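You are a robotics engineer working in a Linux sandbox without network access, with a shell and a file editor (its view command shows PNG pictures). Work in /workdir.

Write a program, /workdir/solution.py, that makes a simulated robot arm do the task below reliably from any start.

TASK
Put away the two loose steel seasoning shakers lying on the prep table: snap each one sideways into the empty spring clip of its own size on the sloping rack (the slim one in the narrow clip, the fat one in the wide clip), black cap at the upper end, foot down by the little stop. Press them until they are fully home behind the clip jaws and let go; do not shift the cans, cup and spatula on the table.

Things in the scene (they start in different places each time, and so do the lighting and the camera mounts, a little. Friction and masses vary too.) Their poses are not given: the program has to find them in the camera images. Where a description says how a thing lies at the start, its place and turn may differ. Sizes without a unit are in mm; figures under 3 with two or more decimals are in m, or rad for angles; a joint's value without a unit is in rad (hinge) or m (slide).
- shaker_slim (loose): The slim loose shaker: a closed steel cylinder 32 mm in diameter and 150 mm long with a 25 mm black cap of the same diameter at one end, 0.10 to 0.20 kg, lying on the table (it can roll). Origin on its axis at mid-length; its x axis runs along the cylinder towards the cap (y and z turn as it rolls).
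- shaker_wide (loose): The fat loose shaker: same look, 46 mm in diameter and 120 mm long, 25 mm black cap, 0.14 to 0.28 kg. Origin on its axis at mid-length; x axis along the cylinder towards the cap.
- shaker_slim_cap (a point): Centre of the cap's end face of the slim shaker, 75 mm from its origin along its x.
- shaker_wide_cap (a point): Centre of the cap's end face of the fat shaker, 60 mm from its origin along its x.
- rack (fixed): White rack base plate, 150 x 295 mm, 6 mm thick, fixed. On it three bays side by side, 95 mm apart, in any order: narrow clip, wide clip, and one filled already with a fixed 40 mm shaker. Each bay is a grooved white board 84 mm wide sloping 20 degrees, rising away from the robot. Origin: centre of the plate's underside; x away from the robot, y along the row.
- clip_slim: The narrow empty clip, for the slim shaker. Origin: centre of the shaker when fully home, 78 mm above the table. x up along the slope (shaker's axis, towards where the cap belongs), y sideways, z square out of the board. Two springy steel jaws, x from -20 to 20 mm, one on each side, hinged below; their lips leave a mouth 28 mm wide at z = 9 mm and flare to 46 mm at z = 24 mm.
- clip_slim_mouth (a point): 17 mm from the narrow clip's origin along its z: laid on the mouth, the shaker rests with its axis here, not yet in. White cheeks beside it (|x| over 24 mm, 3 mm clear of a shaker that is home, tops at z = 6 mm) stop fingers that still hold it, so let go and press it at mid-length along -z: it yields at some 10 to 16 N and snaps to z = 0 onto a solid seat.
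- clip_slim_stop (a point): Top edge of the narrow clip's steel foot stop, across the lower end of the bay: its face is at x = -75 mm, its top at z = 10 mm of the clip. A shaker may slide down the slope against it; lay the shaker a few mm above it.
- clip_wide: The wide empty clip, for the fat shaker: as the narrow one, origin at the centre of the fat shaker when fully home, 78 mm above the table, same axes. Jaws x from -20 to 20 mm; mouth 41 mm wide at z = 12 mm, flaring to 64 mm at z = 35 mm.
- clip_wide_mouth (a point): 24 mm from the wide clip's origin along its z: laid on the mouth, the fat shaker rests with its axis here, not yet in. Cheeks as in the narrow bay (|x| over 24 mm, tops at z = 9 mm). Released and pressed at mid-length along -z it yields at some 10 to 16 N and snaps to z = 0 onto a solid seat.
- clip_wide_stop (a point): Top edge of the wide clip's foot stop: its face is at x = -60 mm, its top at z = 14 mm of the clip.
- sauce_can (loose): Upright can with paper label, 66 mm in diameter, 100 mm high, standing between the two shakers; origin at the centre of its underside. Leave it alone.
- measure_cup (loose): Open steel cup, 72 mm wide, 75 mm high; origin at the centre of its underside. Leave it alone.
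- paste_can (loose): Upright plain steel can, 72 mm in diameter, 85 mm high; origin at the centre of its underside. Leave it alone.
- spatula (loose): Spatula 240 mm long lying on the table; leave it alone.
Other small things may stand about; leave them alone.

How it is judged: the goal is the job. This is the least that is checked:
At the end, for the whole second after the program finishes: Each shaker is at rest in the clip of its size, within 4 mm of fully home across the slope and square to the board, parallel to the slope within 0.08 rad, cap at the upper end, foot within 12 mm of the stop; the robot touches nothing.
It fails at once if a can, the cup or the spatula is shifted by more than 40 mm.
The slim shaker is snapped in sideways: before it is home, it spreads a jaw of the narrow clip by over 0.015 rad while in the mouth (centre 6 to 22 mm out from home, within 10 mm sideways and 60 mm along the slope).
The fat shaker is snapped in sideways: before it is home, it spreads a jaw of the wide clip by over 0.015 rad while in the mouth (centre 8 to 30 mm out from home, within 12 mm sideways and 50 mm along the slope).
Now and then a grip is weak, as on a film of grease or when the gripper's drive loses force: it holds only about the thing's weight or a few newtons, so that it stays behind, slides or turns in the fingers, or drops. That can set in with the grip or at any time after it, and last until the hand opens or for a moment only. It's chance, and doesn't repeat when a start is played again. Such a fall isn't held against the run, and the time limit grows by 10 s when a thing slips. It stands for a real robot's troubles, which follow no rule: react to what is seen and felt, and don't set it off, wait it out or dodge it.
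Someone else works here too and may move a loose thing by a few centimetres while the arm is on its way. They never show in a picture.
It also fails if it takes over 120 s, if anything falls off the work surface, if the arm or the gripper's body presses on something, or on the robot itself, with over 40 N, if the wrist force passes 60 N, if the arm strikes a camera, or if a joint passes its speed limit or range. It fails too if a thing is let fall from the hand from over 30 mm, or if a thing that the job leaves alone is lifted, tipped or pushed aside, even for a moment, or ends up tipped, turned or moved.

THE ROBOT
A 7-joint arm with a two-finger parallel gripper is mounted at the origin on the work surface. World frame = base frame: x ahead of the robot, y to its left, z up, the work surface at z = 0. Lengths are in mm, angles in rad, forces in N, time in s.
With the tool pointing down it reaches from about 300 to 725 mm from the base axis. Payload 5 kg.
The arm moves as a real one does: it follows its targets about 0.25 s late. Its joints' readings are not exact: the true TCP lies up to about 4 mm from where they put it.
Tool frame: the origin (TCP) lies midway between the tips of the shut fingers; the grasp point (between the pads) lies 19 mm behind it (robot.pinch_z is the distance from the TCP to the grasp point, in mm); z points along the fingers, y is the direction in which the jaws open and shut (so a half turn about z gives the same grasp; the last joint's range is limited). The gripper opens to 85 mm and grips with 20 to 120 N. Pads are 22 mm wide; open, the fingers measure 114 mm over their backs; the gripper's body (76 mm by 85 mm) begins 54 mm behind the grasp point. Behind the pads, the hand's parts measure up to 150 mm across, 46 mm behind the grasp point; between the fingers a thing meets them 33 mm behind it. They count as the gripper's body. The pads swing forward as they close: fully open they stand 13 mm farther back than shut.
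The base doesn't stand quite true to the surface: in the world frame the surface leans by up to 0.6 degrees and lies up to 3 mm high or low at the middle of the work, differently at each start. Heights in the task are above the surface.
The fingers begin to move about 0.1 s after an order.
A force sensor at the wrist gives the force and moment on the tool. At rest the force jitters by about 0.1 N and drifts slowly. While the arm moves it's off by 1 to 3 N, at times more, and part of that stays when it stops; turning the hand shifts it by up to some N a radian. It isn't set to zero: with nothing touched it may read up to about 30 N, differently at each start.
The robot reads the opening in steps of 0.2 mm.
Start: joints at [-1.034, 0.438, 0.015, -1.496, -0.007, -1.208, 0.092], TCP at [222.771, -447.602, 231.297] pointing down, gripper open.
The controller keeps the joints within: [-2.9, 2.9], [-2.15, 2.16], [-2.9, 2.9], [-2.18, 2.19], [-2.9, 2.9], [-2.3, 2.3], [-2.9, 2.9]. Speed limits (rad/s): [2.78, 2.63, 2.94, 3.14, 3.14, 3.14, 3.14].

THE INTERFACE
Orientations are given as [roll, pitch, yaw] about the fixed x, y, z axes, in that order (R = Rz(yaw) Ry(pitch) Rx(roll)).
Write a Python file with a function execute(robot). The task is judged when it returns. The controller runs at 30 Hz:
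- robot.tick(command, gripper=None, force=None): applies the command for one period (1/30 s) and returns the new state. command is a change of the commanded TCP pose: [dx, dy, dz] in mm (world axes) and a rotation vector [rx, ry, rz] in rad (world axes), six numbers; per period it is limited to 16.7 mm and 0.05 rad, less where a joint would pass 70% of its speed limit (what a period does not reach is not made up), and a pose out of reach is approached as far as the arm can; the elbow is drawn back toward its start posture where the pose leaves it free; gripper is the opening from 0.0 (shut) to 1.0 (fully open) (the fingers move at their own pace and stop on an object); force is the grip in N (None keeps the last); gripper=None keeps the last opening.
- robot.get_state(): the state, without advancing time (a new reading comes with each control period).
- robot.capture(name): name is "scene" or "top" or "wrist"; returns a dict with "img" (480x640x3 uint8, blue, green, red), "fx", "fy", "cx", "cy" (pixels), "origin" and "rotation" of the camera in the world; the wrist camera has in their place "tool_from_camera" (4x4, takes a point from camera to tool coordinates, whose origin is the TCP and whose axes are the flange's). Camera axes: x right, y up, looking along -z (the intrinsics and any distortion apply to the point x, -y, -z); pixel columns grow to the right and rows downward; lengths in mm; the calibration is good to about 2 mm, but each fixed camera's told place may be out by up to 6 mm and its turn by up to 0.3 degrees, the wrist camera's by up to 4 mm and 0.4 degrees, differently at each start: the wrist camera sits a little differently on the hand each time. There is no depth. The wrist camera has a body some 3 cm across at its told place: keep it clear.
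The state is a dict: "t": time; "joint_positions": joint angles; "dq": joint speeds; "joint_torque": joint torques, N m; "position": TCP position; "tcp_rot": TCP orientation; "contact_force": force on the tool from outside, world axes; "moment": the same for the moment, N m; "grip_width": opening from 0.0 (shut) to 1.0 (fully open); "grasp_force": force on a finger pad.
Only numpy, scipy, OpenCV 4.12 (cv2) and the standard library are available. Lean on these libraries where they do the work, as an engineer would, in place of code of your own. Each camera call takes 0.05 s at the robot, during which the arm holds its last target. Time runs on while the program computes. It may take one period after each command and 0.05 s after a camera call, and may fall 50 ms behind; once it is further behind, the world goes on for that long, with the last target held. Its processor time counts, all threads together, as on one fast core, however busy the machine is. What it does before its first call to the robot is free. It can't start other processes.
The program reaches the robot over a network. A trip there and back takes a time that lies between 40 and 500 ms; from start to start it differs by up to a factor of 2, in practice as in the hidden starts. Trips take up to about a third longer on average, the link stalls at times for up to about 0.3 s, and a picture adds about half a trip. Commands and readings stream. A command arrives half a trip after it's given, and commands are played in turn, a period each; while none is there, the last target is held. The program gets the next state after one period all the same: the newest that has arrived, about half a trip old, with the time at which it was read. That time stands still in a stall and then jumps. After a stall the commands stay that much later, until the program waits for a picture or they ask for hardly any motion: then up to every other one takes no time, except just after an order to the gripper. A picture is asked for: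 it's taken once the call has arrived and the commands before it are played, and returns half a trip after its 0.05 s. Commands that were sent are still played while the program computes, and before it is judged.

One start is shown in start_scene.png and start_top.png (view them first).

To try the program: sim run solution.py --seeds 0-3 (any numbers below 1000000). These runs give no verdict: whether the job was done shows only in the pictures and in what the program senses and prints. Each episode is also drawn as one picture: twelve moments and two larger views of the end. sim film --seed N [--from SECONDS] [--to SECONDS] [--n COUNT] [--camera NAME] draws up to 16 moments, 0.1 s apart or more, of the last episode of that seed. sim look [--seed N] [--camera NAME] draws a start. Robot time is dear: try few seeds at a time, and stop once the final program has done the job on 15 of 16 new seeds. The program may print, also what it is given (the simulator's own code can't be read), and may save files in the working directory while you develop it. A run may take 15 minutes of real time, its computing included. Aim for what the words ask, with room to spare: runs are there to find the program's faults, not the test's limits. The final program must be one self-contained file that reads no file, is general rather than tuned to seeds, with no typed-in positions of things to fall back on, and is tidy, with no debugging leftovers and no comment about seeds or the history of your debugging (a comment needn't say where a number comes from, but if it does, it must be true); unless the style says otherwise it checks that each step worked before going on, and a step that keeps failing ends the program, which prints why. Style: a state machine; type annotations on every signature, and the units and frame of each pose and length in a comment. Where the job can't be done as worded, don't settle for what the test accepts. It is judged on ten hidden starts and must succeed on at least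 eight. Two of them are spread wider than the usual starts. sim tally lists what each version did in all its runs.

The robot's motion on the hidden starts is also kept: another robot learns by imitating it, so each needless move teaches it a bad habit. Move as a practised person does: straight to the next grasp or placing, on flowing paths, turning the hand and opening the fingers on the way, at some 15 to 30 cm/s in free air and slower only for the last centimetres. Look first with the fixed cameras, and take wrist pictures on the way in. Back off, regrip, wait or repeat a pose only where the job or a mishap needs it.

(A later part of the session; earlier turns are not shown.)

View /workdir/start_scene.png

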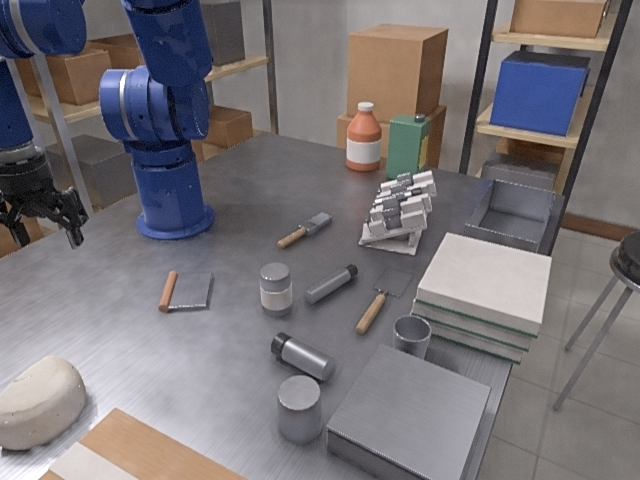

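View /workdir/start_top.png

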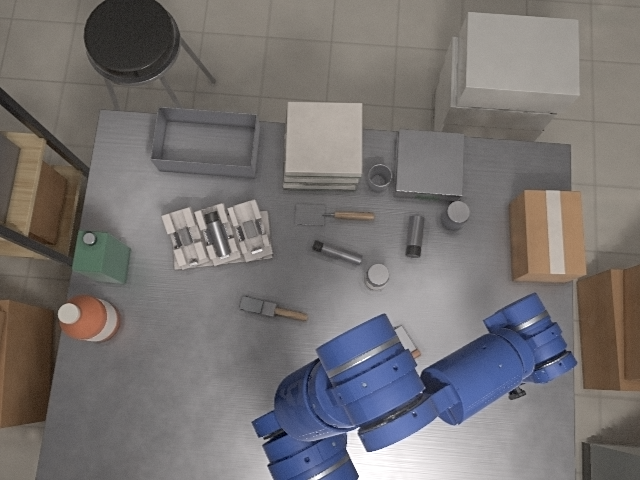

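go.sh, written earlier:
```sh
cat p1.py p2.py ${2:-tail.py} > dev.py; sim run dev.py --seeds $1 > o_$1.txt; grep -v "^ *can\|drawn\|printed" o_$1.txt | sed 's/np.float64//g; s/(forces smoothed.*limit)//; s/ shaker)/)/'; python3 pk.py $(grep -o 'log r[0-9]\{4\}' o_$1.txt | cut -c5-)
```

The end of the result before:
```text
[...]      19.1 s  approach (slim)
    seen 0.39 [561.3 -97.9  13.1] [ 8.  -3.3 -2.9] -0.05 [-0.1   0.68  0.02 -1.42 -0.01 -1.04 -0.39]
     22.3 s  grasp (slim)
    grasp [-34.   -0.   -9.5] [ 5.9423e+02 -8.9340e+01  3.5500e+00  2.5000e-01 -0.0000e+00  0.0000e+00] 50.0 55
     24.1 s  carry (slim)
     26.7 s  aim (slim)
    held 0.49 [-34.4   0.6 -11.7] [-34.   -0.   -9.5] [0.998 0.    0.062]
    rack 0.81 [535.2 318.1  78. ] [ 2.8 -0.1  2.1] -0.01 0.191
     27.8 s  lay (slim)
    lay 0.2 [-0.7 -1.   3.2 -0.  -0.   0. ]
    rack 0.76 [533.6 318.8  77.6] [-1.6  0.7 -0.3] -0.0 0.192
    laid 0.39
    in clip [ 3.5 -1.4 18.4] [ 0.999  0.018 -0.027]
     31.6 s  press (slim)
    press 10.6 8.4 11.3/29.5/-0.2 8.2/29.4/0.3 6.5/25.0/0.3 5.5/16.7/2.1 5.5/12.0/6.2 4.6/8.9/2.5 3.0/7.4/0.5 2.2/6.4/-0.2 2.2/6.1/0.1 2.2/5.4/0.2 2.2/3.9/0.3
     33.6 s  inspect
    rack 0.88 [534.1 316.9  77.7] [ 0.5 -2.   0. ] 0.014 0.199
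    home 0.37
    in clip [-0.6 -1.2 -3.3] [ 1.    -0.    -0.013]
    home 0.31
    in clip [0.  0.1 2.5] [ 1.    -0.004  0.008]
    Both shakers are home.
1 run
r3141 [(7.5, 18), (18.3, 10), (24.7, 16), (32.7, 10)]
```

```bash
cd /workdir; bash go.sh 3-8 | cut -c1-200
```

```text
seed 3: ran (57.77 s, 1.9 s of it while the program computed)
  peaks : {'wrist_N': 11.15, 'joint_speed': 0.49}; upsets: ['shaker_slim was moved 25 mm at 2.6 s']
    log r6984
      0.0 s  survey
    wrist [-1.  -0.8  3.1] 0.918918918918919
      1.2 s  approach (slim)
    seen 0.28 [ 363.6 -391.7   15.4] [-102.3   -2.    -0.6] 1.57 [-0.62  0.79 -0.   -1.22  0.   -1.13  1.48]
      4.3 s  approach (slim)
    seen 0.29 [ 469.2 -446.9   14.9] [105.6 -55.2  -0.5] -3.13 [-0.89  0.57  0.21 -1.6  -0.14 -0.98 -0.09]
      7.0 s  approach (slim)
    seen 0.43 [ 443.  -365.9   10. ] [-26.2  81.   -5. ] 1.58 [-0.61  0.95 -0.21 -0.94  0.18 -1.26  2.77]
     10.8 s  approach (slim)
    seen 0.31 [ 443.3 -365.    14.4] [0.3 0.8 4.4] 0.04 [-0.66  0.69  0.08 -1.39 -0.06 -1.06  1.51]
    recan [ 475.48199275 -235.14798802] [-37.86390954 -47.8709386 ] 0.04
     13.5 s  grasp (slim)
    grasp [-34.    0.   -9.5] [ 427.84 -395.35    4.8    -2.04    0.      0.  ] 50.0 60
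     15.3 s  carry (slim)
     19.2 s  aim (slim)
    held 0.36 [-35.6   1.9 -12.4] [-34.    0.   -9.5] [0.997 0.    0.081]
    [(0.62), (0.51)]
    rack 0.87 [446.1 269.2  74.1] [ 2.5  4.5 -3.9] 0.013 0.21
     20.2 s  lay (slim)
    lay 1.0 [-0.8 -1.   3.4  0.  -0.   0. ]
    rack 0.73 [444.9 267.4  73.9] [-1.2 -1.7 -0.2] -0.001 0.203
    laid 0.37
    in clip [ 4.2  0.4 15. ] [ 1.     0.002 -0.025]
     23.8 s  press (slim)
    press 10.9 7.9 9.3/27.7/0.5 7.1/23.1/0.6 5.8/17.7/0.5 5.5/12.9/8.6 5.0/9.8/4.8 3.4/7.6/1.7 2.3/6.5/0.2 2.0/6.1/0.3 2.0/5.2/0.4 2.0/3.8/0.4
     25.6 s  approach (wide)
    seen 0.44 [ 582.8 -122.4   19.6] [ 0.7  4.6 -3.4] 0.09 [-0.28  0.7   0.23 -1.36 -0.16 -1.1  -2.03]
    recan [ 659.75428894 -230.43995414] [-48.08176533  47.47544648] 0.08
     29.4 s  grasp (wide)
    grasp [-34.   -0.  -15.1] [565.92 -92.85   4.46   2.09   0.     0.  ] 64.0 60
     31.1 s  carry (wide)
     33.5 s  aim (wide)
    held 0.41 [-35.8   0.9  -2.1] [-34.   -0.  -15.1] [ 0.939 -0.    -0.343]
     34.4 s  put_back (wide)
     41.7 s  approach (wide)
    seen 0.38 [ 583.4 -126.4   21.2] [ 0.6 -4.  -1.5] -0.0 [-0.2   0.73  0.11 -1.32 -0.08 -1.1  -2.17]
    recan [ 659.75428894 -230.43995414] [-44.03401617  11.34876881] 0.04
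     43.7 s  grasp (wide)
    grasp [-34.   -0.  -15.1] [566.6  -96.79   6.01   2.09   0.     0.  ] 64.0 60
     45.4 s  carry (wide)
     47.8 s  aim (wide)
    held 0.34 [-31.7  -1.7 -17. ] [-34.   -0.  -15.1] [0.998 0.    0.059]
    rack 0.85 [444.2 267.   74.3] [-0.7 -0.5  0.4] -0.004 0.207
     48.7 s  lay (wide)
    lay -0.3 [-0.8 -0.7  3.4 -0.  -0.   0. ]
    rack 0.81 [442.2 266.9  73.6] [-2.  -0.1 -0.6] -0.003 0.213
    laid 0.34
    in clip [ 1.7 -0.5 23. ] [ 1.     0.009 -0.008]
     52.2 s  press (wide)
    press 11.1 11.2 17.7/36.6/-0.1 12.1/36.0/0.4 8.7/31.5/0.4 6.7/23.4/11.0 5.7/18.0/8.9 5.5/12.8/3.6 3.8/9.9/0.9 2.6/7.6/0.2 2.3/6.6/0.1 2.3/5.6/0.6 2.3/4.2/0.4
     54.2 s  inspect
    rack 0.87 [444.9 267.9  74.1] [2.7 1.  0.5] 0.004 0.204
    home 0.36
    in clip [-1.3  0.3  1.3] [ 0.999  0.017 -0.037]
    home 0.28
    in clip [-0.3  0.2  1.5] [ 1.    -0.004 -0.01 ]
    Both shakers are home.
seed 4: ran (32.44 s, 1.42 s of it while the program computed)
  peaks : {'wrist_N': 19.53, 'joint_speed': 0.48}
    log r5380
      0.0 s  survey
    wrist [-1.1 -0.7 -2.1] 0.9054054054054054
      1.0 s  approach (slim)
    seen 0.34 [ 502.2 -362.5   16.1] [ 5.6 -9.4  0.1] -0.0 [-0.53  0.8  -0.04 -1.19  0.03 -1.14  1.84]
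      4.3 s  grasp (slim)
    grasp [-34.   -0.   -9.5] [ 477.05 -385.38    6.54   -2.4     0.      0.  ] 50.0 60
      5.9 s  carry (slim)
      9.4 s  aim (slim)
    held 0.55 [-38.5  -1.  -10.3] [-34.   -0.   -9.5] [1.   0.   0.02]
    [(0.5), (0.45)]
    rack 0.88 [538.5 322.6  76.1] [ 4.1  1.  -1.9] 0.025 0.19
     10.3 s  lay (slim)
    lay 0.3 [-0.9 -0.6  3.1 -0.  -0.   0. ]
    rack 0.87 [536.6 320.4  77.8] [-1.9 -2.2  1.7] 0.009 0.196
    laid 0.37
    in clip [ 4.7 -0.1 16.2] [ 1.     0.01  -0.016]
     13.7 s  press (slim)
    press 10.8 9.4 9.9/27.9/0.1 7.4/25.3/0.5 6.1/17.8/0.2 5.5/13.2/7.2 4.9/9.4/2.0 3.6/7.4/0.1 3.2/6.5/-0.1 3.2/6.0/0.4 3.2/4.9/0.2
     15.4 s  approach (wide)
    seen 0.36 [439.9 -56.2  24.3] [ 5.  -4.8  1.3] -0.01 [ 0.18  0.54 -0.28 -1.75  0.18 -0.87  0.67]
     18.2 s  grasp (wide)
    grasp [-34.   -0.  -15.1] [462.03 -82.04   9.19  -0.86   0.     0.  ] 64.0 45
     19.9 s  carry (wide)
     22.7 s  aim (wide)
    held 0.5 [-35.3  -0.  -16.7] [-34.   -0.  -15.1] [0.999 0.    0.044]
    rack 0.91 [543.5 317.7  79.1] [ 6.9 -2.7  1.4] 0.005 0.208
     23.5 s  lay (wide)
    lay 4.9 [ 0.7 -1.6  3.2 -0.  -0.   0. ]
    rack 0.81 [540.9 320.8  78.7] [-2.6  3.1 -0.4] -0.002 0.205
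    laid 0.34
    in clip [-0.3 -0.1 25. ] [ 0.999  0.007 -0.035]
     27.0 s  press (wide)
    press 10.8 11.5 17.7/36.7/0.1 12.1/35.6/0.7 8.7/30.2/0.7 6.8/20.5/10.2 5.7/15.0/5.4 4.5/11.5/2.1 3.1/8.6/0.4 2.5/7.1/0.4 2.5/6.0/0.5 2.5/4.5/0.2
     28.8 s  inspect
    rack 0.87 [539.2 320.4  78.6] [-1.7 -0.3 -0.1] 0.001 0.203
    home 0.35
    in clip [1.5 2.3 0.9] [0.999 0.003 0.039]
    home 0.44
    in clip [-0.3  1.2 -0.6] [ 1.     0.001 -0.013]
    Both shakers are home.
seed 5: ran (56.48 s, 1.7 s of it while the program computed)
  peaks : {'wrist_N': 39.94, 'joint_speed': 0.32}
    log r0704
      0.0 s  survey
    wrist [-3.7 -1.6 -0.7] 0.918918918918919
      1.5 s  approach (wide)
    seen 0.39 [ 369.9 -292.8   20.9] [-1.3 -0.3 -2.1] -0.02 [-0.76  0.45  0.25 -1.82 -0.14 -0.89 -1.63]
    recan [ 448.71457004 -192.82481599] [-3.35690992 -0.74882269] 0.26
      5.5 s  grasp (wide)
    grasp [-34.    0.  -15.1] [ 3.8185e+02 -2.6088e+02  5.8700e+00  1.1600e+00  0.0000e+00  1.2000e-01] 64.0 17
      7.4 s  carry (wide)
     10.9 s  aim (wide)
    held 0.45 [-32.1   0.7 -17.2] [-34.    0.  -15.1] [0.998 0.    0.065]
    [(0.5), (0.45)]
    rack 0.81 [517.5 378.9  74.5] [-6.9 -6.2 -3.5] 0.008 0.202
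     12.2 s  lay (wide)
    lay 24.4 [-1.9 -1.9  8.9  0.  -0.  -0. ]
     13.8 s  put_back (wide)
     22.3 s  approach (wide)
    seen 0.38 [ 368.9 -292.    21.2] [-1.8 -1.  -2.7] 0.0 [-0.56  0.51 -0.02 -1.73  0.01 -0.89 -1.75]
    recan [ 445.35766012 -193.57363867] [ 0.22490275 -0.23697394] 0.27
     24.7 s  grasp (wide)
    grasp [ 44.    0.  -15.1] [ 351.22 -332.29    6.03    1.16    0.      0.  ] 64.0 45
     26.6 s  carry (wide)
     30.0 s  aim (wide)
    [(0.55), (0.47)]
    rack 0.84 [521.1 382.7  76.7] [3.6 3.8 2.2] 0.009 0.191
     31.3 s  lay (wide)
    lay -0.0 [-0.8 -0.9  3.4  0.  -0.  -0. ]
    rack 0.92 [522.8 382.7  76.7] [ 1.7 -0.   0. ] 0.004 0.2
    laid 0.33
    in clip [ 3.9 -0.6 27.3] [ 1.     0.004 -0.03 ]
     35.4 s  press (wide)
    press 9.7 14.9 15.0/36.4/-0.2 10.3/36.2/-0.2 7.7/33.5/0.5 6.2/26.5/-0.0 5.5/19.9/7.8 5.5/16.1/4.3 5.5/10.9/-0.2 5.5/9.0/0.0 5.5/7.1/-0.2
     37.1 s  approach (slim)
    seen 0.28 [488.8  -3.2  14.9] [-2.7  4.8 -1.1] -0.05 [ 0.11  0.57 -0.07 -1.65  0.04 -0.93 -0.39]
     40.4 s  grasp (slim)
    grasp [-34.    0.   -9.5] [ 5.205e+02  8.990e+00  5.330e+00  3.700e-01 -0.000e+00 -0.000e+00] 50.0 60
     42.2 s  carry (slim)
     45.1 s  aim (slim)
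    held 0.43 [-35.3   2.7 -11.2] [-34.    0.   -9.5] [0.999 0.    0.047]
    rack 0.86 [526.3 382.7  79.2] [ 3.5 -0.1  2.5] 0.001 0.203
     46.3 s  lay (slim)
    lay 1.4 [-0.5 -1.2  3.   0.  -0.  -0. ]
    rack 0.82 [525.4 383.5  79.6] [-0.9  0.8  0.3] -0.005 0.201
    laid 0.3
    in clip [-0.  -0.9 18.3] [1.    0.02  0.004]
     50.2 s  press (slim)
    press 10.1 8.6 11.1/29.1/0.0 8.1/29.2/-0.2 6.4/28.8/0.3 5.5/24.0/0.1 5.5/15.6/10.1 5.4/10.8/4.7 4.1/8.6/2.2 2.8/7.0/-0.0 2.4/6.4/-0.1 2.4/6.1/0.1 2.4/5.4/0.0 2.4/4.1/-0.1
     52.3 s  inspect
    rack 0.86 [524.6 382.4  78.5] [-0.8 -1.  -1.1] 0.001 0.201
    home 0.39
    in clip [-0.3 -0.3 -0. ] [ 1.    -0.004  0.004]
    home 0.31
    in clip [ 0.1 -0.9  0.8] [ 1.     0.005 -0.007]
    Both shakers are home.
seed 6: ran (50.45 s, 1.52 s of it while the program computed)
  peaks : {'wrist_N': 11.12, 'joint_speed': 0.58}
    log r8592
      0.0 s  survey
    wrist [-0.5 -1.9  4. ] 0.9324324324324325
      0.9 s  approach (wide)
    seen 0.39 [ 417.  -301.4   23.4] [ 0.9 -2.5  0.4] 0.02 [-0.78  0.51  0.33 -1.72 -0.2  -0.95 -1.85]
    recan [ 446.08829794 -166.68560399] [-13.64294476 -43.47983933] 0.12
      4.7 s  grasp (wide)
    grasp [-34.   -0.  -15.1] [ 419.07 -267.43    8.24    1.51    0.      0.  ] 64.0 30
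      6.3 s  carry (wide)
      9.4 s  aim (wide)
    held 0.48 [-33.7  -0.  -17.1] [-34.   -0.  -15.1] [0.998 0.    0.059]
    [(0.46), (0.39)]
    rack 0.9 [472.3 323.7  77.1] [ 2.9  2.  -0.9] 0.001 0.199
     10.2 s  lay (wide)
    lay -0.1 [-0.7 -1.   3.5  0.  -0.  -0. ]
    rack 0.83 [470.  322.5  77.5] [-2.3 -1.2  0.3] 0.011 0.199
    laid 0.37
    in clip [ 2.7 -0.5 24.3] [ 1.     0.003 -0.015]
     13.8 s  press (wide)
    press 6.9 14.8 18.3/35.5/0.0 12.6/35.1/0.3 8.9/34.3/0.5 6.9/34.3/0.5 5.7/16.8/3.7 5.5/15.0/2.4 5.5/12.9/0.5 5.5/9.6/0.2 5.5/7.5/0.2
     15.5 s  approach (slim)
    seen 0.4 [608.5  55.7  15.9] [ 4.1 -8.5 -0.1] -0.05 [-0.18  0.68  0.58 -1.44 -0.39 -1.14 -2.86]
     19.3 s  grasp (slim)
    grasp [-34.    0.   -9.5] [575.92  45.98   6.32  -2.85   0.     0.  ] 50.0 60
     21.1 s  carry (slim)
     24.5 s  aim (slim)
    held 0.27 [-33.5  -1.5  -3. ] [-34.    0.   -9.5] [ 0.981 -0.    -0.193]
     25.4 s  put_back (slim)
     33.6 s  approach (slim)
    seen 0.39 [609.1  54.   16.6] [ 0.6 -1.8 -2.2] 0.02 [-0.15  0.7   0.53 -1.4  -0.36 -1.14 -2.86]
     35.5 s  grasp (slim)
    grasp [-34.    0.   -9.5] [576.67  43.73   7.08  -2.83   0.     0.  ] 50.0 60
     37.2 s  carry (slim)
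     40.6 s  aim (slim)
    held 0.28 [-33.4  -0.8  -8.9] [-34.    0.   -9.5] [ 1.   -0.   -0.02]
    rack 0.85 [476.  322.3  80.8] [ 6.  -0.2  3.3] 0.008 0.202
     41.5 s  lay (slim)
    lay 3.8 [-1.1 -0.3  2.8  0.  -0.   0. ]
    rack 0.88 [474.1 323.   80. ] [-1.9  0.8 -0.8] -0.001 0.205
    laid 0.35
    in clip [ 3.3  0.6 13.7] [ 1.    -0.009 -0.012]
     45.0 s  press (slim)
    press 8.7 8.8 10.7/30.1/0.2 7.9/28.2/0.4 6.3/21.5/-0.1 5.5/13.4/7.6 5.0/10.0/3.4 3.5/7.8/0.9 2.6/6.6/0.0 2.5/5.7/0.3 2.5/4.5/0.1
     46.8 s  inspect
    rack 0.83 [472.5 322.2  79.7] [-1.6 -0.8 -0.3] -0.004 0.2
    home 0.4
    in clip [-0.6  0.7 -0.6] [ 1.     0.01  -0.023]
    home 0.41
    in clip [1.  3.3 1.6] [ 1.    -0.022  0.02 ]
    Both shakers are home.
seed 7: ran (34.12 s, 1.43 s of it while the program computed)
  peaks : {'wrist_N': 29.45, 'joint_speed': 0.52}
    log r0835
      0.0 s  survey
    wrist [-0.4  0.4  2. ] 0.918918918918919
      0.9 s  approach (wide)
    seen 0.47 [ 477.  -280.7   19.3] [-5.7 -3.3 -3.7] 0.02 [-0.35  0.73 -0.17 -1.37  0.13 -1.05  2.53]
    recan [ 438.39825546 -174.30988252] [-7.05161421 -5.35609883] 0.15
      4.3 s  grasp (wide)
    grasp [-34.   -0.  -14.8] [ 4.4277e+02 -2.8032e+02  4.9400e+00 -3.0500e+00 -0.0000e+00 -2.4000e-01] 58.0 17
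      6.1 s  carry (wide)
     10.0 s  aim (wide)
    held 0.46 [-39.5  -1.4 -14. ] [-34.   -0.  -14.8] [ 1.    -0.    -0.019]
    [(0.56), (0.48)]
    rack 0.83 [553.7 281.   80.2] [ 3.  -0.   2.2] 0.02 0.202
     10.9 s  lay (wide)
    lay -0.3 [-0.9 -0.8  3.3 -0.  -0.   0. ]
    rack 0.77 [552.3 279.9  80.8] [-1.4 -1.1  0.6] -0.0 0.199
    laid 0.3
    in clip [-0.2 -0.2 23.4] [ 1.     0.016 -0.008]
     14.9 s  press (wide)
    press 8.9 11.9 16.4/34.6/-0.1 11.2/31.7/0.1 8.2/26.1/-0.2 6.5/20.3/8.8 5.5/15.0/4.8 4.5/11.0/0.5 3.3/8.3/-0.3 3.0/7.2/-0.1 3.0/6.1/0.0 3.0/4.7/-0.1
     16.7 s  approach (slim)
    seen 0.41 [538.4   2.7  16.6] [ 7.5 -8.   0.6] -0.12 [ 0.28  0.73 -0.3  -1.42  0.23 -1.03  1.99]
     20.4 s  grasp (slim)
    grasp [-34.    0.   -9.5] [518.96 -25.17   7.04  -2.18   0.     0.  ] 50.0 57
     22.1 s  carry (slim)
     25.2 s  aim (slim)
    held 0.53 [-36.5  -0.1  -8.5] [-34.    0.   -9.5] [ 1.    -0.    -0.028]
    rack 0.79 [551.1 281.4  76.8] [-1.2  1.5 -4. ] -0.011 0.206
     26.0 s  lay (slim)
    lay 4.6 [-0.3 -1.8  3.4 -0.  -0.  -0. ]
    rack 0.82 [546.6 278.9  76.5] [-4.5 -2.4 -0.2] 0.003 0.194
    laid 0.32
    in clip [ 2.9 -0.7 16.9] [ 1.     0.011 -0.003]
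     29.3 s  press (slim)
    press 9.2 11.4 10.7/29.1/0.0 7.9/26.0/0.5 6.3/19.4/0.3 5.5/13.6/7.0 5.1/9.1/0.0 5.1/7.0/-0.1
     30.7 s  inspect
    rack 0.82 [551.1 279.4  79.9] [4.5 0.5 3.4] 0.008 0.202
    home 0.35
    in clip [-0.2  1.7 -0.4] [ 1.    -0.01  -0.003]
    home 0.42
    in clip [-1.1  1.8 -0.7] [ 1.     0.01  -0.027]
    Both shakers are home.
seed 8: ran (33.98 s, 1.32 s of it while the program computed)
  peaks : {'wrist_N': 12.17, 'joint_speed': 0.29}; upsets: ['shaker_slim was moved 16 mm at 3.8 s']
    log r4459
      0.0 s  survey
    wrist [0.1 0.8 1.5] 0.918918918918919
      1.4 s  approach (slim)
    seen 0.31 [ 527.6 -256.    16.8] [ 6.4 16.3  0.8] -0.04 [-0.48  0.71  0.12 -1.35 -0.09 -1.08  0.71]
      5.2 s  grasp (slim)
    grasp [-34.    0.   -9.5] [ 543.28 -286.19    7.25   -1.09   -0.     -0.  ] 50.0 30
      7.0 s  carry (slim)
      9.4 s  aim (slim)
    held 0.45 [-35.9  -1.8 -11.5] [-34.    0.   -9.5] [0.999 0.    0.053]
    [(0.57), (0.47)]
    rack 0.85 [505.3 229.6  72.1] [-1.2  1.7 -5.9] 0.001 0.209
     10.5 s  lay (slim)
    lay 4.3 [-1.2 -0.6  3.2 -0.  -0.   0. ]
    rack 0.82 [502.7 228.8  75.3] [-2.6 -0.9  3.2] 0.011 0.201
    laid 0.43
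    in clip [ 4.1  0.3 15.2] [ 1.     0.006 -0.022]
     14.7 s  press (slim)
    press 10.4 8.1 9.5/26.8/0.0 7.2/24.7/0.3 5.9/21.9/0.2 5.5/15.5/10.4 5.5/11.7/6.8 4.5/8.7/2.5 2.9/6.8/0.0 2.0/6.3/0.1 2.0/6.2/0.2 2.0/5.2/0.0 2.0/3.9/0.1
     16.7 s  approach (wide)
    seen 0.49 [529.3 -49.6  22.3] [-4.3  1.1 -0.7] 0.01 [-0.05  0.62  0.05 -1.53 -0.04 -0.99 -0.98]
     19.5 s  grasp (wide)
    grasp [-34.    0.  -15.1] [547.6  -20.99   7.14   1.    -0.     0.  ] 64.0 36
     21.2 s  carry (wide)
     23.2 s  aim (wide)
    held 0.55 [-31.6   0.5 -17. ] [-34.    0.  -15.1] [0.998 0.    0.06 ]
    rack 0.91 [505.5 228.   74.9] [ 2.9 -0.8 -0.4] 0.002 0.205
     24.2 s  lay (wide)
    lay 0.0 [-2.4 -1.9  2.2 -0.   0.   0. ]
    rack 0.86 [505.4 227.4  75.6] [-0.2 -0.5  0.7] -0.002 0.203
    laid 0.46
    in clip [ 2.5  0.3 23.9] [ 1.     0.001 -0.015]
     28.2 s  press (wide)
    press 11.0 11.4 16.8/35.8/0.2 11.5/35.7/0.2 8.3/33.3/0.4 6.5/26.0/0.2 5.5/19.1/8.5 5.5/14.5/5.3 4.5/11.4/2.1 3.0/8.0/-0.1 2.4/6.6/0.3 2.4/6.0/0.2 2.4/5.3/0.3 2.4/4.1/0.3
     30.3 s  inspect
    rack 0.88 [504.9 226.7  74.9] [-0.5 -0.8 -0.8] -0.004 0.202
    home 0.42
    in clip [ 0.4 -0.   1. ] [ 1.     0.002 -0.016]
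    home 0.48
    in clip [ 0.9 -2.4 -0.4] [0.999 0.024 0.026]
    Both shakers are home.
6 run
r6984 [(15.9, 12), (24.8, 10), (46.0, 14), (53.3, 10)]
r5380 [(6.5, 22), (14.6, 10), (20.5, 24), (25.4, 8), (28.0, 10)]
r0704 [(14.2, 43), (27.4, 16), (36.5, 9), (43.0, 14), (51.3, 10)]
r8592 [(21.6, 12), (37.7, 12), (46.1, 8)]
r0835 [(6.6, 33), (15.9, 9), (22.6, 19), (30.4, 9)]
r4459 [(7.6, 10), (15.7, 10), (21.9, 16), (29.3, 10)]
```

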